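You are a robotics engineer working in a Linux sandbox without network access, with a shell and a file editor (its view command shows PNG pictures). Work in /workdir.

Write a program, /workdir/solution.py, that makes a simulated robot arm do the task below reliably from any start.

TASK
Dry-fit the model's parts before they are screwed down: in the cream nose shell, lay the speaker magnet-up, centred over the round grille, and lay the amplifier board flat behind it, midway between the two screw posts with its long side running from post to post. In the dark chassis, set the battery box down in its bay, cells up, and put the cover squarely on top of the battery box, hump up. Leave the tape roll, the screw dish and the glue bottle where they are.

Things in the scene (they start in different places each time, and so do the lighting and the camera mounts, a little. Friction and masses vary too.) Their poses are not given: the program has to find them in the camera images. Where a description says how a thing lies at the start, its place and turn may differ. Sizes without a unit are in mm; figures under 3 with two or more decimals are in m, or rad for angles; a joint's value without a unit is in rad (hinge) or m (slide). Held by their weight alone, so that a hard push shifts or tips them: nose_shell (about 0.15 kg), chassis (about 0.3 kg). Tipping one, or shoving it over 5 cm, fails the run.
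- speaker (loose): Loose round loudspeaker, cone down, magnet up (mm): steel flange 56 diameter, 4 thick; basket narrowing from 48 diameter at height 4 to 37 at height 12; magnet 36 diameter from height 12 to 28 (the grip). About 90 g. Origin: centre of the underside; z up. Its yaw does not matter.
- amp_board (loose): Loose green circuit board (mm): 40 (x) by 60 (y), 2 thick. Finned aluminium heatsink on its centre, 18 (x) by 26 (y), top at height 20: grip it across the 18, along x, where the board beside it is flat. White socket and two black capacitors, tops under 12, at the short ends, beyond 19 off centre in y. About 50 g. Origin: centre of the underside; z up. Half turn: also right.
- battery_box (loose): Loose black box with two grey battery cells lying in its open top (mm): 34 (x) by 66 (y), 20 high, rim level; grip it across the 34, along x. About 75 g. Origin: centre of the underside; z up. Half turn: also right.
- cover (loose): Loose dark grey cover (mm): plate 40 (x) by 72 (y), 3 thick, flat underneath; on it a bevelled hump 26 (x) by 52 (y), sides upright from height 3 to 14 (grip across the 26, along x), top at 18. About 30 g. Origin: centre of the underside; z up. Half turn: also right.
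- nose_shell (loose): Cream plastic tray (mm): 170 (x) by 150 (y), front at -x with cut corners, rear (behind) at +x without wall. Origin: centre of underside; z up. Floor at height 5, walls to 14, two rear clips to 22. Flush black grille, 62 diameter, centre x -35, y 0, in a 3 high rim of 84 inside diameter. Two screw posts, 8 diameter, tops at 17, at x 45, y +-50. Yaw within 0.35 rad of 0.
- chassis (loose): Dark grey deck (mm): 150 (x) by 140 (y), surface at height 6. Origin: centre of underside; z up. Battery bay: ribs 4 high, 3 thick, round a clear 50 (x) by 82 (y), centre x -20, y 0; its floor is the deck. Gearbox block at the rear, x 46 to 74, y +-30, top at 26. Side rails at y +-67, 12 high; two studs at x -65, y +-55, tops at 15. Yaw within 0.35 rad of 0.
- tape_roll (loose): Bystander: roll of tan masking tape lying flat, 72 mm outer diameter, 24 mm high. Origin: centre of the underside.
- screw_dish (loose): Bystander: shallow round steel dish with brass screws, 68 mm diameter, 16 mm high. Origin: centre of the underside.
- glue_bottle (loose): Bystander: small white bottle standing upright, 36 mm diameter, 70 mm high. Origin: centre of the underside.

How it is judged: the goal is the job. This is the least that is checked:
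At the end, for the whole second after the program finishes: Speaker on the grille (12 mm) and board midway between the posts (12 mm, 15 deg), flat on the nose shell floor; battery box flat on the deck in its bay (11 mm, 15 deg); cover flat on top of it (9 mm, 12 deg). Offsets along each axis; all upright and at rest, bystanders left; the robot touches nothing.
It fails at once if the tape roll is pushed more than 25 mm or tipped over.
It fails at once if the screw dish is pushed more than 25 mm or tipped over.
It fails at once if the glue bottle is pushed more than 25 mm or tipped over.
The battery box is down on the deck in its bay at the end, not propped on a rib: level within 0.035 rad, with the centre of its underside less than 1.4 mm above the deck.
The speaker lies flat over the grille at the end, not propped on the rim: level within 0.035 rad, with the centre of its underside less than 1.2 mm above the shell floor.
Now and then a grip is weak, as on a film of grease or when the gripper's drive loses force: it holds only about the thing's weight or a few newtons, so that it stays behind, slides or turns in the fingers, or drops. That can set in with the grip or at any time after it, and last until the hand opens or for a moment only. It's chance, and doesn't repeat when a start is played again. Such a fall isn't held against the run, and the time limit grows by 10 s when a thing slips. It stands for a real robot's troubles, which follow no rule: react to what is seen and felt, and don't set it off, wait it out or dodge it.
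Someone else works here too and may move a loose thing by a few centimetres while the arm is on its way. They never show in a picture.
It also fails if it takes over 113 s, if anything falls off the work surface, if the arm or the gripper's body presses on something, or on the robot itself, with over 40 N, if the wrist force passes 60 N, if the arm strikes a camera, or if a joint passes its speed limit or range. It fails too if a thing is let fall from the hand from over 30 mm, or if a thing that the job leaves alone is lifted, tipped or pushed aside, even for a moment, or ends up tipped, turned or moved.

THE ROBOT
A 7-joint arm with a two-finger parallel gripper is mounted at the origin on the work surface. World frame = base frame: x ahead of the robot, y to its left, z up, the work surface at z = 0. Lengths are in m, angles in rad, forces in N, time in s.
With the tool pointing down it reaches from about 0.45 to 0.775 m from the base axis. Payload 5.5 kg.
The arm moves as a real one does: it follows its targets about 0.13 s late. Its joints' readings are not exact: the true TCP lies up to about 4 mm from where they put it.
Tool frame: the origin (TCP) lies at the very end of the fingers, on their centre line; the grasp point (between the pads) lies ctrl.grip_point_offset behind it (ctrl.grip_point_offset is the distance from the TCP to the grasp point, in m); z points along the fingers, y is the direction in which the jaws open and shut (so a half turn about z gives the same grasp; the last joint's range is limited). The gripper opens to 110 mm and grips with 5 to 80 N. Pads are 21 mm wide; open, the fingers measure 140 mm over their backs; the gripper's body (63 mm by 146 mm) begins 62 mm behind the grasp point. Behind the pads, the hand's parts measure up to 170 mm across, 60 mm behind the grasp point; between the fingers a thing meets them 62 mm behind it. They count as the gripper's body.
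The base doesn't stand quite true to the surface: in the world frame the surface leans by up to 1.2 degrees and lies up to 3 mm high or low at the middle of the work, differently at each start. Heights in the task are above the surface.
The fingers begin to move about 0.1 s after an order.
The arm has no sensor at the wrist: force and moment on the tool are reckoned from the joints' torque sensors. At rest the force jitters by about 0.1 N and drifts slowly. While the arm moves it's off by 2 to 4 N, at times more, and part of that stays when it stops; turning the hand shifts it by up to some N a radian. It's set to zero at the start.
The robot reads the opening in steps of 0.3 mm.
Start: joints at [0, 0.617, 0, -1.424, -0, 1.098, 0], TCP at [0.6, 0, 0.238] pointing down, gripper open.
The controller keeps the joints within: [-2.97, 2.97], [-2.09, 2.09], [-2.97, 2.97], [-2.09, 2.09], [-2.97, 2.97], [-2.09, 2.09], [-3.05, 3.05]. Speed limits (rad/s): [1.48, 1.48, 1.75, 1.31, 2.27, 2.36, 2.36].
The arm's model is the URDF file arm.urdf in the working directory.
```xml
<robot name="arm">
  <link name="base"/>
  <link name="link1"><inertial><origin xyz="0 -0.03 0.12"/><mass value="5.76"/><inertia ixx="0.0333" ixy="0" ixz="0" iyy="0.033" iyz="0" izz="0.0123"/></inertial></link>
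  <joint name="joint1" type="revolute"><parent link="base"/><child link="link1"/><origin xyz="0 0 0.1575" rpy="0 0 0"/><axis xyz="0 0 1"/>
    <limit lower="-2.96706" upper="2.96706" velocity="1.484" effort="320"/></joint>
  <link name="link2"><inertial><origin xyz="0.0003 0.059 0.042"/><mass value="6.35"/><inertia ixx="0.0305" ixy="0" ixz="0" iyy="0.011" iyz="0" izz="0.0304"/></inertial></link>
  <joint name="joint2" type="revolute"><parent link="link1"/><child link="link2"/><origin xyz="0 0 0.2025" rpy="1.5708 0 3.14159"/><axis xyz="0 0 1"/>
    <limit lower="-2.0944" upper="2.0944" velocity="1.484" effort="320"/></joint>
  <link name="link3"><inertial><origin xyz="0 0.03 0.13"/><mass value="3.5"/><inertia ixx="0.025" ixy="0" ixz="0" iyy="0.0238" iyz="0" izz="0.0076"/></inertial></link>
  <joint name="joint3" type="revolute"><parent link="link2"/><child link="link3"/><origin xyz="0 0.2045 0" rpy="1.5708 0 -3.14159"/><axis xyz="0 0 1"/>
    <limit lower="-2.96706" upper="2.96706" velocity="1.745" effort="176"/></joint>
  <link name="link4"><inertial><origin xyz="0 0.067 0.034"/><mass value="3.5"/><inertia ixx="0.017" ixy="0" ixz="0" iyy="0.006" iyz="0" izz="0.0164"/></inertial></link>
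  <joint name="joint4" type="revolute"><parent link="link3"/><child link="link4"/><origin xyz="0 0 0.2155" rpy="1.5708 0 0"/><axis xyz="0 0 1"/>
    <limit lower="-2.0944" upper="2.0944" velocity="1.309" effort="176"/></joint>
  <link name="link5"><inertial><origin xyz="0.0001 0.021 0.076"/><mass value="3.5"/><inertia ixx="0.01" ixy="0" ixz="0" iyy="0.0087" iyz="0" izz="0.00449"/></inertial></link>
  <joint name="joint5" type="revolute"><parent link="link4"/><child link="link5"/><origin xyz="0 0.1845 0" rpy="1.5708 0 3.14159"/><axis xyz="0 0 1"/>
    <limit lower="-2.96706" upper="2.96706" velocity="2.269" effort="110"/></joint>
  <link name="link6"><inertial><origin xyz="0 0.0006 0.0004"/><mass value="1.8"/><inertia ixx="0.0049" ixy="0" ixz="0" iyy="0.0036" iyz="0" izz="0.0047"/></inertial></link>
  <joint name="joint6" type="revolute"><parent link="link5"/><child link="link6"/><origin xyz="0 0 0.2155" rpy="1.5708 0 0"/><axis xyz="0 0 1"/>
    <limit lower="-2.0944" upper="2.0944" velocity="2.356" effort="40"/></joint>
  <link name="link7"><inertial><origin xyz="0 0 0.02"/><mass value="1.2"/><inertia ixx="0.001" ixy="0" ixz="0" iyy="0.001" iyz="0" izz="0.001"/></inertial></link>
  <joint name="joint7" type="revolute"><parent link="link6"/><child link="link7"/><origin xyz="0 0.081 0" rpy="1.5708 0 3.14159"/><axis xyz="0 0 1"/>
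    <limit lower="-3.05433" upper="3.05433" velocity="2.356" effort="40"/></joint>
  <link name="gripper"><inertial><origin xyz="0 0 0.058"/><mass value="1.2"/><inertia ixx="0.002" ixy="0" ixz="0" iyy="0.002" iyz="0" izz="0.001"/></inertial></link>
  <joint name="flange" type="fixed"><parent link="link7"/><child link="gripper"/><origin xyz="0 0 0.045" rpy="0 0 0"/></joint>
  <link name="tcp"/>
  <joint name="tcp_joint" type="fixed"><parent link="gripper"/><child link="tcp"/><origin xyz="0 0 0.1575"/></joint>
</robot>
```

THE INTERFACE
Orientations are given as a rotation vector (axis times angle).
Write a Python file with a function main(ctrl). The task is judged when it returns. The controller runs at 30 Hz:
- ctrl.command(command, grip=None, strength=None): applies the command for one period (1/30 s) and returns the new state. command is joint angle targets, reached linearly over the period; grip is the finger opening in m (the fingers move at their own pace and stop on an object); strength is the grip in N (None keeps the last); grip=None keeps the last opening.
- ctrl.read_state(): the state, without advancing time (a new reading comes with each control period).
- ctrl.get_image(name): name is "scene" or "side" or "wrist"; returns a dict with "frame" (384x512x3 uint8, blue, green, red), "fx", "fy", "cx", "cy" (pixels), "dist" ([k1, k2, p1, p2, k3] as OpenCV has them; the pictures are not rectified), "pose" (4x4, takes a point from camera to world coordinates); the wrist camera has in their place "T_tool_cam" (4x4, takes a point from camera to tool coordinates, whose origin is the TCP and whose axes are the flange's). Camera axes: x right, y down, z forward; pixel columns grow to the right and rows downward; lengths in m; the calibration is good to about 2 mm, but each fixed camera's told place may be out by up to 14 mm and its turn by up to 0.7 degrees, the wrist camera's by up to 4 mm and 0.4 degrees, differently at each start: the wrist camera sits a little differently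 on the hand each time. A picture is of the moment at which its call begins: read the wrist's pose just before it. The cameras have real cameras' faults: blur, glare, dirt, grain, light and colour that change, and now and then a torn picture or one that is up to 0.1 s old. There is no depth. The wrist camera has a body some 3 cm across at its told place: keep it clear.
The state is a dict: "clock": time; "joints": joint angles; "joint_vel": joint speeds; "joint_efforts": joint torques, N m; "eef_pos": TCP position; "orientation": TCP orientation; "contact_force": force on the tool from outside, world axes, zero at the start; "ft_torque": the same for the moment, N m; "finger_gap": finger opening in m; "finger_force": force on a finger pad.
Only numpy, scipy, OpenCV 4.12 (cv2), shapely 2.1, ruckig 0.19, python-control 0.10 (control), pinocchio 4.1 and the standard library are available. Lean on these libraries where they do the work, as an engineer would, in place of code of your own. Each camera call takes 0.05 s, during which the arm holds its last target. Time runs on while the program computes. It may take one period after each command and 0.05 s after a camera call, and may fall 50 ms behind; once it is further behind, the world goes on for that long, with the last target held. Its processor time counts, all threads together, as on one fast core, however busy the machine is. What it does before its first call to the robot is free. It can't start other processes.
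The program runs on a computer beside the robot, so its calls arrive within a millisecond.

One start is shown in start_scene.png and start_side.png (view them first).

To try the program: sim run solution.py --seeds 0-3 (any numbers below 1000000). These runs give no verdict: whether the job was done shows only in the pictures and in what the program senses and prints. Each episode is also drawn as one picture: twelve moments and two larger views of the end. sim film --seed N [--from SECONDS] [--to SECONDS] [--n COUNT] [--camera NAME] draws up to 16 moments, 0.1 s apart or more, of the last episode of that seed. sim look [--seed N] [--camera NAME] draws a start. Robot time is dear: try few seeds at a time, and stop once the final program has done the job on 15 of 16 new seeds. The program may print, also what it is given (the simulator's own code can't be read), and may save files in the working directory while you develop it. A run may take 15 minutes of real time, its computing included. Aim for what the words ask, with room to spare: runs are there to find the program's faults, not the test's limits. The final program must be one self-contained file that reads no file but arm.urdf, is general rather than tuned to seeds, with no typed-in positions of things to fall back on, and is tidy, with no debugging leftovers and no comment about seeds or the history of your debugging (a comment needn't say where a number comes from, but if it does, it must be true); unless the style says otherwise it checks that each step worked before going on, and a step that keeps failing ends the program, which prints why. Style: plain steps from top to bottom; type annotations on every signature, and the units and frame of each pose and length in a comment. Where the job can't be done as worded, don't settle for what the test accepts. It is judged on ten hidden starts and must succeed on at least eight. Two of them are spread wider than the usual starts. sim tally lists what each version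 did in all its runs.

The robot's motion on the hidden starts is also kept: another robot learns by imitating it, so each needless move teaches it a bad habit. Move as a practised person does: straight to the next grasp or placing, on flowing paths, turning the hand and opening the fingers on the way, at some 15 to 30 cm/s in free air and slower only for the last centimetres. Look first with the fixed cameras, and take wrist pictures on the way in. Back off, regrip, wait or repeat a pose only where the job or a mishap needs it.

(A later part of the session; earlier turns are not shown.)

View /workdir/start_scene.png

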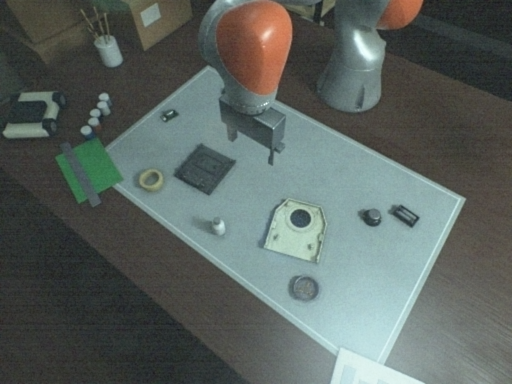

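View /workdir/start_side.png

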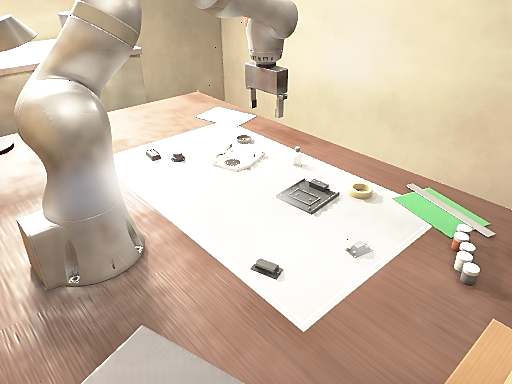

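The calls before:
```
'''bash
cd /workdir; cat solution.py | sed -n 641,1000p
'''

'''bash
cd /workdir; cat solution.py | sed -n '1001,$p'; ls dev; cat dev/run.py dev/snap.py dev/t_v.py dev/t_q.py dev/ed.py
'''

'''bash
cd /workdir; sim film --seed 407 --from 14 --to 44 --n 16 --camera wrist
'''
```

```text
        self.step(place)
        meanwhile()
        for _ in range(30):
            self.step(place)
            gaps.append(self.gap)
            stopped = self.state["clock"] > under_way and len(gaps) > 2 and np.ptp(gaps[-3:]) < 0.0005
            if stopped or abs(self.gap - opening) < 0.004:
                return

    def lift(self, height: float, clear: float) -> None:
        """Head straight up for a height, returning while still rising once past clear (both m, world)."""
        goal = self.at.copy()
        goal[HEIGHT] = height
        while self.at[HEIGHT] < clear:
            self.step(goal)

    def go_to(self, goal: Array) -> None:
        """Move to a goal (arm coordinates) and come to rest there."""
        while np.abs(self.at - goal).max() > 1e-4:
            self.step(goal)
        for _ in range(4):  # the arm follows late
            self.step(goal)

    def stop(self) -> None:
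        """End a lift a little higher up."""
        self.go_to(self.at + [0, 0, 0.04, 0])

    def calibrate_camera(self) -> None:
        """Correct the wrist camera's told pose by where it sees the open fingers."""
        fits = []
        while len(fits) < 3 and not any(fit.match > 0.38 for fit in fits):
            image = self.ctrl.get_image("wrist")
            told = np.asarray(image["T_tool_cam"])
            fits.append(fit_fingers(View(image, told), self.gap))
        best = max(fits, key=lambda fit: fit.match)
        self.camera = np.linalg.inv(best.pose) @ told if best.match > 0.22 else told

    def wrist_view(self) -> View:
        """A wrist picture with the fingers masked."""
        self.state = self.ctrl.read_state()
        view = View(self.ctrl.get_image("wrist"), self.tool @ self.camera)
        return view.without([apply(self.tool, solid.corners) for solid in finger_solids(self.gap)])

    def fixed_view(self, name: str) -> View:
        """A picture from a fixed camera with the arm masked."""
        image = self.ctrl.get_image(name)
        pin.forwardKinematics(self.model, self.data, np.array(self.state["joints"]))
        centres = [np.zeros(3)] + [self.data.oMi[joint].translation for joint in (2, 4, 6, 7)]
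        links = [np.vstack([start + radius * BALL, end + radius * BALL])
                 for start, end, radius in zip(centres, centres[1:], (0.115, 0.095, 0.085, 0.06))]
        hand = [solid.corners for solid in [prism(rect(63, 146), -160, -74)] + finger_solids(self.gap)]
        hand.append(self.camera[:3, 3] + 0.02 * BALL)
        camera = self.scene_shift @ image["pose"] if name == "scene" else np.asarray(image["pose"])
        return View(image, camera).without(links + [apply(self.tool, body) for body in hand])


# ---------------------------------------------------------------- knowing where things are

LEAST_MATCH = 0.15     # of a fit that is believed
CLEAR_MATCH = 0.24     # of a fit that a shadow or the dish would not give
LEAST_LIKENESS = 0.66  # of a patch that may be a part
LEAST_LEAN = 0.1       # rad; a part that seems to lean less is taken to be level
TRAY_YAWS = np.linspace(-0.36, 0.36, 9)  # rad, the ways a tray may be turned
PART_YAWS = np.arange(16) * np.pi / 16   # rad, the ways a part may be turned

# Freedom (m and rad, see refine) of a pose that is roughly known, and of one that is well known.
SLIGHTLY = np.array([0.004, 0.004, 0.002, 0.01, 0.01, 0.1])
HARDLY = np.array([0.001, 0.001, 0.0015, 0.005, 0.005, 0.01])


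def levelled(pose: Array) -> Array:
    """The pose without its lean."""
    return make_pose(pose[:3, 3], yaw_of(pose))


@dataclass(eq=False)
class Thing:
    """A thing's shape and what is known of its pose."""
    name: str
    shape: Shape
    pose: Array | None = None
    fixes: list[Array] = field(default_factory=list)  # poses from the latest wrist pictures
    sure: bool = False                                # the latest fix agrees with an earlier one
    misses: int = 0                                   # wrist pictures since it was last sure
    dubious: bool = False                             # seen poorly, so it may be the glue bottle's shadow
    handled: bool = False                             # it has been in the hand, so may lie on anything

    def shift(self, first: Array, second: Array) -> float:
        """Largest sideways distance (m) of a point of the thing between two poses."""
        turn = 0.0 if self.shape is SPEAKER else wrap_half_turn(yaw_of(first) - yaw_of(second))
        return float(np.linalg.norm((first - second)[:2, 3]) + abs(turn) * self.shape.radius)

    def expect_at(self, pose: Array | None) -> None:
        """Start afresh from a guessed pose."""
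        self.pose, self.fixes, self.sure, self.misses = pose, [], False, 0

    def note(self, fix: Array | None) -> None:
        """Take in the pose from a wrist picture; one that stands alone may be from a late or torn picture."""
        agreeing = [old for old in self.fixes[-2:] if fix is not None
                    and self.shift(fix, old) < 0.005 and abs(fix[2, 3] - old[2, 3]) < 0.005]
        was_sure, self.sure = self.sure, bool(agreeing)
        self.misses = 0 if self.sure else self.misses + 1
        if fix is None:
            return
        self.fixes.append(fix)
        if self.sure or not was_sure:
            self.pose = fix.copy()
            self.pose[:3, 3] = np.median([pose[:3, 3] for pose in agreeing + [fix]], axis=0)


@dataclass(eq=False, kw_only=True)
class Part(Thing):
    """A thing to be fitted; the jaws close along its x axis."""
    tray: Thing
    seat: Array                        # pose it should have, in its tray's frame
    width: float                       # m across the grip
    tip_heights: tuple[float, float]   # m above its underside: usual and highest place of the fingertips
    tolerance: float = 0.007           # m that any point of it may be off its seat
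    goes_on: "Part | None" = None
    rests_at: Array | None = None      # pose in its tray's frame, once it is seen to be seated
    recognised: bool = False           # a wrist picture has shown that it is this part
    mishaps: int = 0

    def target(self) -> Array:
        """Pose at which to set it down."""
        if self.goes_on is None:
            return self.tray.pose @ self.seat
        below = self.goes_on.rests_at
        return self.tray.pose @ make_pose([*below[:2, 3], self.seat[2, 3]], yaw_of(below))

    def is_seated(self) -> bool:
        """Whether it lies where it belongs, close enough to be clear of ribs and rims."""
        target = self.target()
        return (self.shift(self.pose, target) < self.tolerance and lean_of(self.pose) < LEAST_LEAN
                and abs(self.pose[2, 3] - target[2, 3]) < 0.005)


@dataclass
class Bench:
    """The things of the job and the surface they lie on."""
    trays: list[Thing]
    parts: list[Part]
    soundings: dict[Thing, Array] = field(default_factory=dict)  # m, world: where each met the surface
    decoys: list[Array] = field(default_factory=list)            # m, world: patches that proved to be no part

    def to_fit(self) -> list[Part]:
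        """Parts not yet seated."""
        return [part for part in self.parts if part.rests_at is None]

    def others(self, thing: Thing) -> list[Thing]:
        """All the other things that have been found."""
        return [other for other in self.trays + self.parts if other is not thing and other.pose is not None]

    def surface(self, place: Array, without: Thing | None = None) -> tuple[float, float]:
        """Height of the surface at a place (x, y in m, world) and its uncertainty (both m)."""
        points = np.array([point for thing, point in self.soundings.items() if thing is not without]).reshape(-1, 3)
        middle, noise = np.array([np.mean(REACH), 0.0]), 0.0015
        terms = np.c_[np.ones(len(points)), points[:, :2] - middle]
        covariance = np.linalg.inv(np.diag(np.array([0.003, 0.012, 0.012]) ** -2) + terms.T @ terms / noise ** 2)
        here = np.r_[1.0, place - middle]
        return here @ covariance @ terms.T @ points[:, 2] / noise ** 2, np.sqrt(here @ covariance @ here + noise ** 2)

    def tops(self, places: Array, thing: Thing) -> Array:
        """Height (m, world) of the surface, or whatever else than the thing lies on it, at places (m, world)."""
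        centre = places[:, :2].mean(axis=0)
        heights = np.full(len(places), self.surface(centre)[0])
        for other in self.others(thing):
            if np.linalg.norm(other.pose[:2, 3] - centre) < other.shape.radius + 0.06:
                local = apply(np.linalg.inv(levelled(other.pose)), places)[:, :2]
                heights = np.maximum(heights, other.pose[2, 3] + other.shape.heights_at(local))
        return heights

    def resting_height(self, thing: Thing, pose: Array) -> tuple[float, bool]:
        """Height (m, world) at which a thing so posed would rest, and whether it would stay so."""
        if not thing.handled:
            return self.surface(pose[:2, 3], thing)[0], True
        underside = apply(pose, thing.shape.underside)
        gaps = underside[:, 2] - self.tops(underside, thing)
        contacts = MultiPoint(underside[gaps < gaps.min() + 0.0015, :2]).convex_hull
        return pose[2, 3] - gaps.min(), contacts.distance(Point(pose[:2, 3])) < 0.004


def locate(view: View, thing: Thing, yaws: Array, bench: Bench, fallen: bool = False) -> Array | None:
    """Pose of a thing near where it is expected in a wrist picture, if it shows. A fallen part may lean."""
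    reach = min(0.06 + 0.01 * thing.misses, 0.12)
    surface, doubt = bench.surface(thing.pose[:2, 3], thing)  # doubt: m, of its resting height
    if thing.handled and bench.resting_height(thing, thing.pose)[0] > surface + 0.004:
        doubt = 0.001  # on a tray, whose height has been measured

    def settled(pose: Array, raised: float = 0.0) -> Array:
        """The pose slid along the line of sight to its resting height, plus raised (m)."""
        sight = pose[:3, 3] - view.eye
        rise = bench.resting_height(thing, pose)[0] + raised - pose[2, 3]
        return make_pose(sight * rise / sight[2]) @ pose

    def rated(start: Array) -> tuple[float, Fit]:
        """The fit from a start, and its worth: less if it is far off, leans, or could not be at rest."""
        lean = 0.08 if lean_of(start) > LEAST_LEAN else 0.012
        fit = refine(view, thing.shape, start, np.array([0.008, 0.008, 1.5 * doubt, lean, lean, 0.2]))
        height, stable = bench.resting_height(thing, fit.pose)
        afloat = (fit.pose[2, 3] - height) / (0.002 + 2 * doubt)
        astray = np.linalg.norm((fit.pose - thing.pose)[:2, 3]) / (1.2 * reach)
        odds = np.exp(-0.5 * (afloat ** 2 + astray ** 2)) * (1 if stable else 0.65) * (1 - 0.4 * lean_of(fit.pose))
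        if fallen:  # the edges of a tray can pass for a part's
            odds *= shading(view, thing.shape, fit.pose)
        return fit.match * np.sqrt(fit.in_view) * odds, fit

    expected = settled(thing.pose) if thing.fixes else make_pose(
        [0, 0, bench.resting_height(thing, thing.pose)[0] - thing.pose[2, 3]]) @ thing.pose
    found = search(view, thing.shape, expected[:3, 3], (reach, reach), yaws, 0.0025, 3 if fallen else 2)
    fits = [rated(start) for start in [expected] + [settled(pose) for pose in found]]
    best = max(fits, key=lambda fit: fit[0])[1].pose
    starts = [settled(best, raised) for raised in (-1.5 * doubt, 1.5 * doubt)]
    if fallen:
        leans = [np.r_[0, 0, 0, tip, 0] for tip in ((0.2, 0), (-0.2, 0), (0, 0.2), (0, -0.2))]
        starts += [settled(levelled(best) @ pin.exp6(tip).homogeneous) for tip in leans]
    worth, fit = max(fits + [rated(start) for start in starts], key=lambda fit: fit[0])
    if fit.match < LEAST_MATCH or worth < LEAST_MATCH / 2:
        return None
    return fit.pose if lean_of(fit.pose) > LEAST_LEAN else levelled(fit.pose)


def look_at_tray(view: View, tray: Thing, bench: Bench) -> None:
    """Update the pose of a tray, and of the parts seated in it, from a wrist picture."""
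    seated = [part for part in bench.parts if part.tray is tray and part.rests_at is not None]
    view = view.without([apply(part.pose, part.shape.corners) for part in seated])
    yaws = yaw_of(tray.pose) + np.linspace(-0.16, 0.16, 5) if tray.misses < 3 else TRAY_YAWS
    tray.note(locate(view, tray, yaws, bench))
    if tray.sure:
        bench.soundings[tray] = tray.pose[:3, 3].copy()
    for part in seated:
        part.pose = tray.pose @ part.rests_at


def look_at_part(view: View, part: Part, bench: Bench) -> None:
    """Update the pose of a part from a wrist picture."""
    yaws = np.zeros(1) if part.shape is SPEAKER else PART_YAWS
    if part.handled:
        for tray in bench.trays:
            if not tray.sure and np.linalg.norm((tray.pose - part.pose)[:2, 3]) < tray.shape.radius:
                look_at_tray(view, tray, bench)
        below = part.goes_on
        if below is not None and refine(view, below.shape, below.pose, SLIGHTLY).match > 0.18:
            view = view.without([apply(below.pose, below.shape.corners)])  # lying bare, it could pass for the part
        part.note(locate(view, part, yaws, bench, fallen=True))
        return
    known = bench.trays + [other for other in bench.parts if other.recognised and other is not part]
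    view = view.without([apply(other.pose, other.shape.corners) for other in known])
    part.note(locate(view, part, yaws, bench))
    if part.sure:
        if not part.recognised:
            recognise(view, part, bench)
        bench.soundings[part] = part.pose[:3, 3].copy()


def recognise(view: View, part: Part, bench: Bench) -> None:
    """Check close up which part this is; if the fixed cameras mixed two up, exchange them."""
    doubtful = [other for other in bench.parts if not (other.recognised or other.handled)]
    shapes, own = [other.shape for other in doubtful] + [DISH], doubtful.index(part)
    scores, poses = likeness(view, shapes, part.pose[:3, 3])
    poses[own] = part.fixes[-1]
    matches = np.array([refine(view, shape, pose, SLIGHTLY).match for shape, pose in zip(shapes, poses)])
    scores += matches / 2
    scores[own] += 0.1  # the fixed cameras' say
    best = scores[:-1].argmax()
    if matches[best] < CLEAR_MATCH and scores[best] < max(scores[-1], LEAST_LIKENESS + 0.2):
        raise Lost("the thing taken for it is no part")
    actual = doubtful[best]
    actual.recognised = True
    if actual is not part:
        part.expect_at(actual.pose)
        actual.expect_at(poses[best])
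        raise Mishap(f"the thing taken for it is the {actual.name}")


def find_tray(view: View, tray: Thing, bench: Bench) -> None:
    """Find a tray in a picture from a fixed camera, away from the places already known or tried."""
    view = view.without([apply(known.pose, known.shape.corners) for known in bench.trays if known.pose is not None])
    if tray.shape is CHASSIS:  # its inner edges hardly show from afar
        around, reach = large_dark_spot(view), (0.022, 0.022)  # m, world
    else:
        around, reach = np.array([np.mean(REACH), 0.0, 0.0]), (0.21, 0.39)
    tray.expect_at(search(view, tray.shape, around, reach, TRAY_YAWS, 0.003, 1)[0])


def unexplained_spots(view: View, bench: Bench) -> tuple[View, list[Array]]:
    """The picture with the known things masked, and the clearest dark patches (m, world) left in it."""
    view = view.without([apply(thing.pose, thing.shape.corners) for thing in bench.trays + bench.parts
                         if thing.pose is not None])
    return view, dark_spots(view)[:10]


def sightings(view: View, parts: list[Part], bench: Bench) -> list[tuple[Array, list[Array]]]:
    """For each dark patch that may be one of the parts, its likeness to each and the pose it would have."""
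    view, spots = unexplained_spots(view, bench)
    depths, found = [darkness_at(view, spot) for spot in spots], []
    for spot, depth in zip(spots, depths):
        scores, poses = likeness(view, [part.shape for part in parts] + [DISH], spot)
        scores -= np.interp(np.linalg.norm(spot), [0.772, 0.78], [0.0, 0.22])  # out of easy reach, so unlikely
        scores -= np.interp(depth / max(*depths, 0.62), [0.55, 0.75], [0.15, 0.0])  # as pale as a shadow
        is_decoy = any(np.linalg.norm(spot - decoy) < 0.045 for decoy in bench.decoys)
        if not is_decoy and scores[:-1].max() > max(LEAST_LIKENESS, scores[-1]):
            found.append((scores[:-1], poses[:-1]))
    return found


def find_parts(scene: View, side: View, bench: Bench) -> None:
    """Find the parts whose place is unknown in the fixed pictures; the side one shows what the arm hides."""
    parts = [part for part in bench.parts if part.pose is None]
    spots, from_side = sightings(scene, parts, bench), sightings(side, parts, bench)
    offsets = np.array([[(a[0] - b[0])[:3, 3] for _, b in from_side] for _, a in spots])
    offsets = offsets.reshape(len(spots), len(from_side), 3)
    apart = np.minimum(np.linalg.norm(offsets, axis=2), 0.07)
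    pairs = {j: i for i, j in zip(*linear_sum_assignment(apart ** 2)) if apart[i, j] < 0.07}
    side_to_scene = make_pose(np.median([offsets[i, j] for j, i in pairs.items()] or [np.zeros(3)], axis=0))
    hidden = []  # indices of the spots that are placed by the side camera
    for j, (scores, poses) in enumerate(from_side):
        poses = [side_to_scene @ pose for pose in poses]
        is_hidden = not scene.is_usable(scene.project(poses[0][:3, 3] + 0.035 * BALL)).all()
        i = pairs.get(j)
        if i is None and is_hidden:
            hidden.append(len(spots))
            spots.append((scores, poses))
        elif is_hidden and scores.max() > spots[i][0].max():
            hidden.append(i)
            spots[i] = (np.maximum(scores, spots[i][0]), poses)
        elif i is not None:
            spots[i][0][:] += 0.3 * (scores - scores.max()) + 0.02
    if spots:
        for i, k in zip(*linear_sum_assignment([scores for scores, _ in spots], maximize=True)):
            beyond_doubt = 0.78 if parts[k].shape is BATTERY else 0.88  # likeness; a shadow may come near it
            parts[k].expect_at(spots[i][1][k])
            parts[k].dubious = i in hidden or spots[i][0][k] < beyond_doubt


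def find_parts_below(view: View, bench: Bench) -> None:
    """Find parts whose place is unknown by their edges, in a wrist picture taken from high up."""
    view, spots = unexplained_spots(view, bench)
    for part in (part for part in bench.parts if part.pose is None):
        starts = [search(view, part.shape, spot, (0.02, 0.02), PART_YAWS, 0.0025, 1)[0] for spot in spots]
        fits = [refine(view, part.shape, start, SLIGHTLY) for start in starts]
        matches = [fit.match * fit.in_view * shading(view, part.shape, fit.pose) for fit in fits]
        if fits and max(matches) > CLEAR_MATCH:
            part.expect_at(levelled(fits[np.argmax(matches)].pose))


def align_with_wrist(view: View, bench: Bench) -> Array:
    """Take out the scene camera's offset, as shown by the trays that are also in a wrist picture.

    Returns the correction, a shift (m) in the world frame.
    """
    fixes = {tray: locate(view, tray, yaw_of(tray.pose) + np.linspace(-0.08, 0.08, 3), bench) for tray in bench.trays
             if view.is_usable(view.project(apply(tray.pose, tray.shape.points))).mean() > 0.4}
    fixes = {tray: fix for tray, fix in fixes.items() if fix is not None and tray.shift(fix, tray.pose) < 0.04}
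    offset = make_pose(np.mean([(fix - tray.pose)[:3, 3] for tray, fix in fixes.items()] or [np.zeros(3)], axis=0))
    for thing in bench.trays + bench.parts:
        if thing.pose is not None:
            thing.expect_at(fixes.get(thing, offset @ thing.pose))
    bench.soundings.update({tray: fix[:3, 3].copy() for tray, fix in fixes.items()})
    return offset
```

```text


def look_again(arm: Arm, bench: Bench) -> None:
    """Look with the fixed cameras for the parts that are missing or dubious, if there are any."""
    earlier = {part: part.pose for part in bench.to_fit()
               if part.pose is None or (part.dubious and not (part.recognised or part.handled))}
    if not earlier:
        return
    for part in earlier:
        part.pose = None
    find_parts(arm.fixed_view("scene"), arm.fixed_view("side"), bench)
    for part, pose in earlier.items():
        if pose is not None and (part.pose is None or part.dubious):
            part.expect_at(pose)


# ---------------------------------------------------------------- the steps of the job

CRUISE = 0.09      # m above a grasp or placing; clears the glue bottle, the tallest thing
CLEAR = 0.035      # m above a grasp or placing from where the hand may move sideways
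SLACK = 0.010      # m between each open finger and the part
MOST_MISHAPS = 7   # per part


def hand_goal(pose: Array, grip: Array, is_round: bool, twist: float) -> Array:
    """Arm coordinates for a part at a level pose, turned as near to a twist (rad) as its symmetry allows.

    grip: pose of the tool in the part's frame.
    """
    plain = to_coordinates(pose @ grip)[TWIST]
    wanted = twist if is_round else twist + wrap_half_turn(plain - twist)
    if abs(wanted) > 2.9:
        wanted -= np.copysign(np.pi, wanted)
    return to_coordinates(pose @ make_pose([0, 0, 0], wanted - plain) @ grip)


def home_in(arm: Arm, thing: Thing, aim: Callable[[float], Array], look: Callable[[View], None],
            is_over: Callable[[], bool], press: float) -> float | None:
    """Glide over a goal and down to it in one motion, correcting it with wrist pictures of a thing.

    aim gives the goal (arm coordinates) nearest to a twist (rad), look takes in a picture, and is_over
    says whether to break off. The descent ends on contact, or press (m) below the goal.
    Returns the height (m) above the goal at which it ended, or None if it was broken off.
    """
    twist, since_picture, deadline = arm.at[TWIST], 0, arm.state["clock"] + 12
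    while thing.misses < 12 and arm.state["clock"] < deadline:
        goal = aim(twist)
        twist, floor = goal[TWIST], goal[HEIGHT]
        if thing.sure and not REACH[0] - 0.005 < goal[RADIUS] < REACH[1] + 0.005:
            raise GiveUp(f"the {thing.name} is out of reach")
        goal[RADIUS] = np.clip(goal[RADIUS], *REACH)
        to_go = (goal - arm.at) * [1, goal[RADIUS], 0, 0.04]  # m; the twist counts as the fingers' swing
        aside = float(np.linalg.norm(to_go))
        above, height = arm.at[HEIGHT] - floor, arm.tool[2, 3] - floor  # m, as ordered and as read
        landing = aside < 0.02 and above < height + 0.001 and height < 0.05
        if is_over():
            if landing:
                arm.halt_at(arm.tool[2, 3])
            return None
        if landing and height < 0.025 and arm.push > (2.0 if height < 0.006 else 6.0):
            arm.halt_at(arm.tool[2, 3] + 0.001)
            return height
        if thing.sure and aside < 0.003 and abs(height + press) < 0.001:
            return height

        # The hand sinks along a funnel over the goal, and enters its neck once the pictures agree.
        # It climbs only to travel, to get clear for a correction, or to widen its view.
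        funnel = np.interp(aside, [0.004, 0.01, 0.02, 0.04, 0.5], [-press, CLEAR, 0.07, CRUISE, 0.25])
        least = CRUISE if np.linalg.norm(to_go[:2]) > 0.06 else CLEAR if aside > 0.01 else -press
        if not thing.sure:
            funnel = max(funnel, 0.07 if thing.handled or (thing.dubious and not thing.fixes) else CLEAR)
            least = least if thing.misses < 4 else min(0.025 * thing.misses, 0.17)
        goal[HEIGHT] = floor + max(least, min(funnel, above))
        if aside > 0.01 and above < 0.02:
            goal[arm.sideways.axes] = arm.at[arm.sideways.axes]
        sinking = np.interp(above, [0.0, 0.04, 0.08, 0.12], [0.012, 0.1, 0.13, LIFT_SPEED])
        if thing.handled and above < CLEAR:  # after a mishap the fingers may meet something
            sinking = min(sinking, 0.025)
        speed = LIFT_SPEED if goal[HEIGHT] > arm.at[HEIGHT] + 0.003 else sinking

        since_picture += 1
        picture = since_picture >= 4 and aside < 0.05 and arm.sweep < 0.16 and (above > 0.005 or not thing.sure)
        arm.step(goal, speed, SHUTTER / 2 if picture else 0.0)
        if picture:
            since_picture = 0
            look(arm.wrist_view())
    raise Lost(f"the wrist camera cannot make out the {thing.name}")


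def plan_grasp(part: Part, bench: Bench, twist: float) -> Array:
    """Arm coordinates of a grasp near a twist (rad) at which the open fingers clear the things around."""
    is_round, (usual, highest) = part.shape is SPEAKER, part.tip_heights
    # Points (m, tool frame) under the open fingers, and a little beyond.
    across = part.width / 2 + np.linspace(0.002, SLACK + 0.018, 9)
    fingers = np.array(list(product(np.linspace(-0.013, 0.013, 7), np.r_[across, -across], [0.0])))
    grip = make_pose([0, 0, usual + 0.02 * np.sin(lean_of(part.pose))], np.pi / 2) @ TOOL_DOWN
    centre = make_pose(apply(part.pose, np.array([0, 0, usual + 0.004])) - [0, 0, usual + 0.004], yaw_of(part.pose))
    options = []
    for turn in (0, 0.4, -0.4, 0.8, -0.8, 1.2, -1.2, 1.6) if is_round else (0,):
        goal = hand_goal(centre, grip, is_round, twist + turn)
        goal[HEIGHT] = max(goal[HEIGHT], bench.tops(apply(to_tool_pose(goal), fingers), part).max() + 0.002)
        options.append(goal)
    goal = min(options, key=lambda option: round(option[HEIGHT], 4))
    goal[HEIGHT] = min(goal[HEIGHT], part.pose[2, 3] + highest)
    return goal


def rise_from(arm: Arm, part: Part) -> None:
    """Go straight up until the hand is clear of a part, or of the place where it was picked up."""
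    grasp_height = part.pose[2, 3] + part.tip_heights[0]
    arm.lift(grasp_height + CRUISE, grasp_height + CLEAR)


def pick_up(arm: Arm, part: Part, bench: Bench) -> Array | None:
    """Grasp a part and start lifting it.

    Returns its pose in the tool frame, or None if it is found lying in its seat already.
    """
    def look(view: View) -> None:
        nonlocal grasp
        look_at_part(view, part, bench)
        grasp = plan_grasp(part, bench, grasp[TWIST])

    def is_seated() -> bool:
        return part.sure and part.tray.sure and part.is_seated()

    arm.opening = part.width + 2 * SLACK
    part.expect_at(part.pose)
    grasp = plan_grasp(part, bench, arm.at[TWIST])
    if home_in(arm, part, lambda _: grasp.copy(), look, is_seated, 0.0) is None:
        return None
    if arm.tool[2, 3] > part.pose[2, 3] + part.tip_heights[1] + 0.002:
        rise_from(arm, part)
        raise Mishap("a finger met something on the way down")
    arm.move_fingers(0.0, meanwhile=lambda: look_again(arm, bench))  # the arm now hides other places
    part.handled = True
    if abs(arm.gap - part.width) > 0.003:
        closed_to = arm.gap
        arm.move_fingers(part.width + 2 * SLACK)
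        rise_from(arm, part)
        raise Mishap(f"the fingers closed to {closed_to * 1000:.0f} mm")
    held = TOOL_DOWN @ make_pose([0, 0, 0], -np.pi / 2)  # the jaws centre and square the part
    held[[0, 2], 3] = apply(np.linalg.inv(arm.tool), part.pose[:3, 3])[[0, 2]]
    rise_from(arm, part)
    return held


def set_down(arm: Arm, part: Part, held: Array, bench: Bench) -> float:
    """Carry a part to its seat, lower it until it touches and let go. held: its pose in the tool frame.

    Returns how much higher (m) than expected it touched.
    """
    last_held = part.pose  # where it was when last felt between the fingers

    def aim(twist: float) -> Array:
        return hand_goal(part.target(), np.linalg.inv(held), part.shape is SPEAKER, twist)

    def look(view: View) -> None:
        look_at_tray(view.without([apply(arm.tool @ held, part.shape.corners)]), part.tray, bench)

    def has_slipped() -> bool:
        nonlocal last_held
        if arm.gap < part.width - 0.01:
            return True
        last_held = arm.tool @ held
        return False

    part.tray.expect_at(part.tray.pose)
    for _ in range(3):
        try:
            ended = home_in(arm, part.tray, aim, look, has_slipped, 0.004)
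            break
        except Lost as lost:
            print(f"{part.name}: {lost}")
            bench.soundings.pop(part.tray, None)
            find_tray(arm.fixed_view("scene"), part.tray, bench)
    else:
        raise GiveUp(f"no camera shows the {part.tray.name}")
    part.expect_at(levelled(last_held))
    if ended is None:
        part.pose[2, 3] = bench.resting_height(part, part.pose)[0]
        rise_from(arm, part)
        raise Mishap("it slipped from the fingers")
    arm.move_fingers(part.width + 2 * SLACK)
    return ended


def lies_as_left(arm: Arm, part: Part, bench: Bench) -> bool:
    """Whether a wrist picture shows a part where it was just let go, at least about as well as elsewhere."""
    for _ in range(3):
        view = arm.wrist_view()
        here = refine(view, part.shape, part.pose, HARDLY).match
        fix = locate(view, part, np.array([yaw_of(part.pose)]), bench)
        is_elsewhere = fix is not None and part.shift(fix, part.pose) > part.tolerance
        elsewhere = refine(view, part.shape, fix, HARDLY).match if is_elsewhere else 0.0
        if here > max(LEAST_MATCH, 0.85 * elsewhere):
            return True
    return False


def fit_part(arm: Arm, part: Part, bench: Bench) -> None:
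    """Take one part to its seat and leave it there, with the hand on its way up."""
    held = pick_up(arm, part, bench)
    if held is not None:
        taken_askew = any(lean_of(fix) > LEAST_LEAN for fix in part.fixes)
        touched_early = set_down(arm, part, held, bench) > 0.006
        if taken_askew or touched_early or not (part.is_seated() and lies_as_left(arm, part, bench)):
            rise_from(arm, part)
            raise Mishap("it may not lie right, and is looked at from above")
    part.rests_at = levelled(np.linalg.inv(part.tray.pose) @ part.pose)
    print(f"{part.name}: seated")
    rise_from(arm, part)


def next_part(arm: Arm, bench: Bench) -> Part:
    """The part in progress, else the nearest clearly seen one. If none has been found, the arm goes looking."""
    def ready() -> list[Part]:
        return [part for part in bench.to_fit()
                if part.pose is not None and (part.goes_on is None or part.goes_on.rests_at is not None)]

    if not ready():
        arm.stop()
        look_again(arm, bench)
    for bearing in np.array([1, 0, -1]) * np.copysign(0.62, arm.at[BEARING]):
        if not ready():
            arm.go_to(np.array([0.66, bearing, 0.28, 0.0]))  # arm coordinates with a wide view
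            find_parts_below(arm.wrist_view(), bench)
        if not ready():
            look_again(arm, bench)
    if not ready():
        raise GiveUp("no camera shows the " + " or ".join(part.name for part in bench.to_fit() if part.pose is None))
    return min(ready(), key=lambda part: (not part.handled, part.dubious,
                                          np.linalg.norm((part.pose - arm.tool)[:2, 3])))


def lay_out_bench() -> Bench:
    """The job: which part goes where (seats in m, in the tray's frame) and how it is held (m)."""
    shell, chassis = Thing("nose shell", SHELL), Thing("chassis", CHASSIS)
    speaker = Part("speaker", SPEAKER, tray=shell, seat=make_pose([-0.035, 0, 0.005]),
                   width=0.036, tip_heights=(0.015, 0.023))
    board = Part("amplifier board", BOARD, tray=shell, seat=make_pose([0.045, 0, 0.005]),
                 width=0.018, tip_heights=(0.007, 0.016))
    battery = Part("battery box", BATTERY, tray=chassis, seat=make_pose([-0.02, 0, 0.006]),
                   width=0.034, tip_heights=(0.008, 0.016))
    cover = Part("cover", COVER, tray=chassis, seat=make_pose([-0.02, 0, 0.026]), goes_on=battery,
                 width=0.026, tip_heights=(0.007, 0.011), tolerance=0.0045)
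    return Bench([chassis, shell], [speaker, board, battery, cover])


def main(ctrl: Any) -> None:
    """Look round, then fit the parts one by one."""
    bench, arm = lay_out_bench(), Arm(ctrl)
    arm.calibrate_camera()
    scene = arm.fixed_view("scene")
    for tray in bench.trays:
        find_tray(scene, tray, bench)
    find_parts(scene, arm.fixed_view("side"), bench)
    arm.scene_shift = align_with_wrist(arm.wrist_view(), bench)
    try:
        while bench.to_fit():
            part = next_part(arm, bench)
            try:
                fit_part(arm, part, bench)
            except Mishap as mishap:
                print(f"{part.name}: {mishap}")
                part.mishaps += 1
                if part.mishaps > MOST_MISHAPS:
                    raise GiveUp(f"the {part.name} keeps going wrong") from mishap
                if isinstance(mishap, Lost):
                    if not part.recognised:
                        bench.decoys.append(part.pose[:3, 3] * [1, 1, 0])
                    part.pose, part.recognised = None, False
                    arm.lift(CRUISE + 0.01, CRUISE)  # above the glue bottle, which may stand close by
        print("All four parts are fitted.")
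    except GiveUp as reason:
        print(f"Stopped: {reason}.")
    arm.stop()
b1.py
b2.py
bench.py
common.py
ed.py
ends.py
fault.json
fault.py
frames.py
hover.py
kv.py
kymo.py
labels.py
m2.py
meas.py
mk.py
mont.py
plot.py
rect.py
ren.py
replay.py
run.py
show.py
snap.py
t_b.py
t_c.py
t_cf.py
t_d.py
t_dim.py
t_f.py
t_fing.py
t_fing2.py
t_h.py
t_h2.py
t_h3.py
t_k.py
t_l.py
t_l2.py
t_m.py
t_o.py
t_q.py
t_r.py
t_s.py
t_tv.py
t_tw.py
t_v.py
t_w.py
t_x.py
t_y.py
v11.py
vision.py
import sys,time,pickle,builtins,numpy as np
src=open('/workdir/solution.py').read()
import types
S=types.ModuleType('solution'); sys.modules['solution']=S; exec(compile(src,'solution.py','exec'),S.__dict__)
class C:
    def __init__(s,c): s.c=c; s.log=[]; s.grip_point_offset=c.grip_point_offset; s.t=0
    def read_state(s): return s.c.read_state()
    def command(s,q,g=None,f=None):
        st=s.c.command(q,g,f); s.t=st['clock']; s.log.append(('cmd',np.array(q),g,st)); return st
    def get_image(s,n):
        st=s.c.read_state(); im=s.c.get_image(n); s.log.append(('img',n,im,st)); return im
def main(ctrl):
    c=C(ctrl)
    def pr(*a): c.log.append(('msg',c.t,' '.join(map(str,a)))); print('%.1f'%c.t,*a)
    S.print=pr
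    ol=S.locate
    def loc(view,thing,*a,**k):
        t=time.process_time(); p=thing.pose.copy(); r=ol(view,thing,*a,**k); c.log.append(('loc',thing.name,p,r,view.camera,np.packbits(view.usable),time.process_time()-t,k)); return r
    S.locate=loc
    ok=S.likeness
    def lk(view,shapes,spot):
        r=ok(view,shapes,spot)
        if view.eye[2]<.45: c.log.append(('msg',c.t,'likeness %s'%np.round(r[0],2)))
        return r
    S.likeness=lk
    try: S.main(c)
    finally:
        import cv2
        for l in c.log:
            if l[0]=='img': l[2]['frame']=cv2.imencode('.jpg',l[2]['frame'],[1,98])[1]
        k=str(time.time_ns()); pickle.dump(c.log,open(f'/workdir/data/run_{k}.pkl','wb')); print(k)
import pickle, time, os, numpy as np
def main(ctrl):
    s=ctrl.read_state()
    d={'state':s,'off':ctrl.grip_point_offset}
    for n in ('scene','side','wrist'):
        d[n]=[ctrl.get_image(n) for _ in range(2)]
    np.set_printoptions(precision=4,suppress=True)
    k=str(time.time_ns())
    pickle.dump(d,open(f'/workdir/data/snap_{k}.pkl','wb'))
    print(k)
from frames import *
class Fake:
    def __init__(s,d): s.d=d
    def read_state(s): return s.d['state']
    def get_image(s,n): return s.d[n][0]
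ims=[]
for i in map(int,sys.argv[1:]):
    b=lay_out_bench(); a=Arm(Fake(load(f's{i}'))); a.calibrate_camera(); sc=a.fixed_view('scene'); si=a.fixed_view('side'); [find_tray(sc,x,b) for x in b.trays]
    print(i)
    for v in(sc,si):
        for s,p in sightings(v,b.parts,b): print('   ',s,p[0][:2,3])
        print()
    find_parts(sc,si,b); print([(p.pose[:2,3],p.dubious) if p.pose is not None else None for p in b.parts])
    for n,v in(('scene',sc),('side',si)):
        g=cv2.resize(a.ctrl.get_image(n)['frame'],None,fx=2,fy=2)
        for t in b.trays+b.parts:
            if t.pose is not None: draw(g,v,t.shape,t.pose,k=2)
        ims.append(g[100:700,100:1000])
grid(ims,2)
from common import *
import solution,glob,re,itertools
from labels import L
class Fake:
    def __init__(s,d): s.d=d
    def read_state(s): return s.d['state']
    def get_image(s,n): return s.d[n][0]
ol=solution.linear_sum_assignment; M={}
def ls(m,maximize=False):
    r=ol(m,maximize=maximize)
    if maximize:
        m=np.array(m); a=dict(zip(r[1],r[0]))
        tot=sorted((sum(m[p[k],k] for k in range(4)) for p in itertools.permutations(range(len(m)),4)),reverse=True)
        M['x']=(np.array([m[a[k],k] if k in a else 0 for k in range(4)]),'margin %.2f'%(tot[0]-tot[1]) if tot else '')
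    return r
solution.linear_sum_assignment=ls
for i in sorted(int(re.findall(r'\d+',f)[0]) for f in glob.glob('data/s[0-9]*.pkl')):
    b=lay_out_bench(); a=Arm(Fake(load(f's{i}'))); a.camera=np.asarray(a.ctrl.get_image('wrist')['T_tool_cam'])
    sc,si=a.fixed_view('scene'),a.fixed_view('side'); [find_tray(sc,x,b) for x in b.trays]; find_parts(sc,si,b)
    print(i,*M['x'],[None if p.pose is None else int(np.linalg.norm(p.pose[:2,3]*100-l)) for p,l in zip(b.parts,L[i])] if i<20 else np.array([p.pose[:2,3] for p in b.parts]).ravel())
s=open('/workdir/solution.py').read()
def rep(a,b):
    global s
    assert s.count(a)==1,(a,s.count(a)); s=s.replace(a,b)
def between(a,b,new):
    global s
    i=s.index(a); j=s.index(b,i); s=s[:i]+new+s[j:]
def save(): open('/workdir/solution.py','w').write(s)
```

```text
picture: /workdir/pics/part_11_407.png
```

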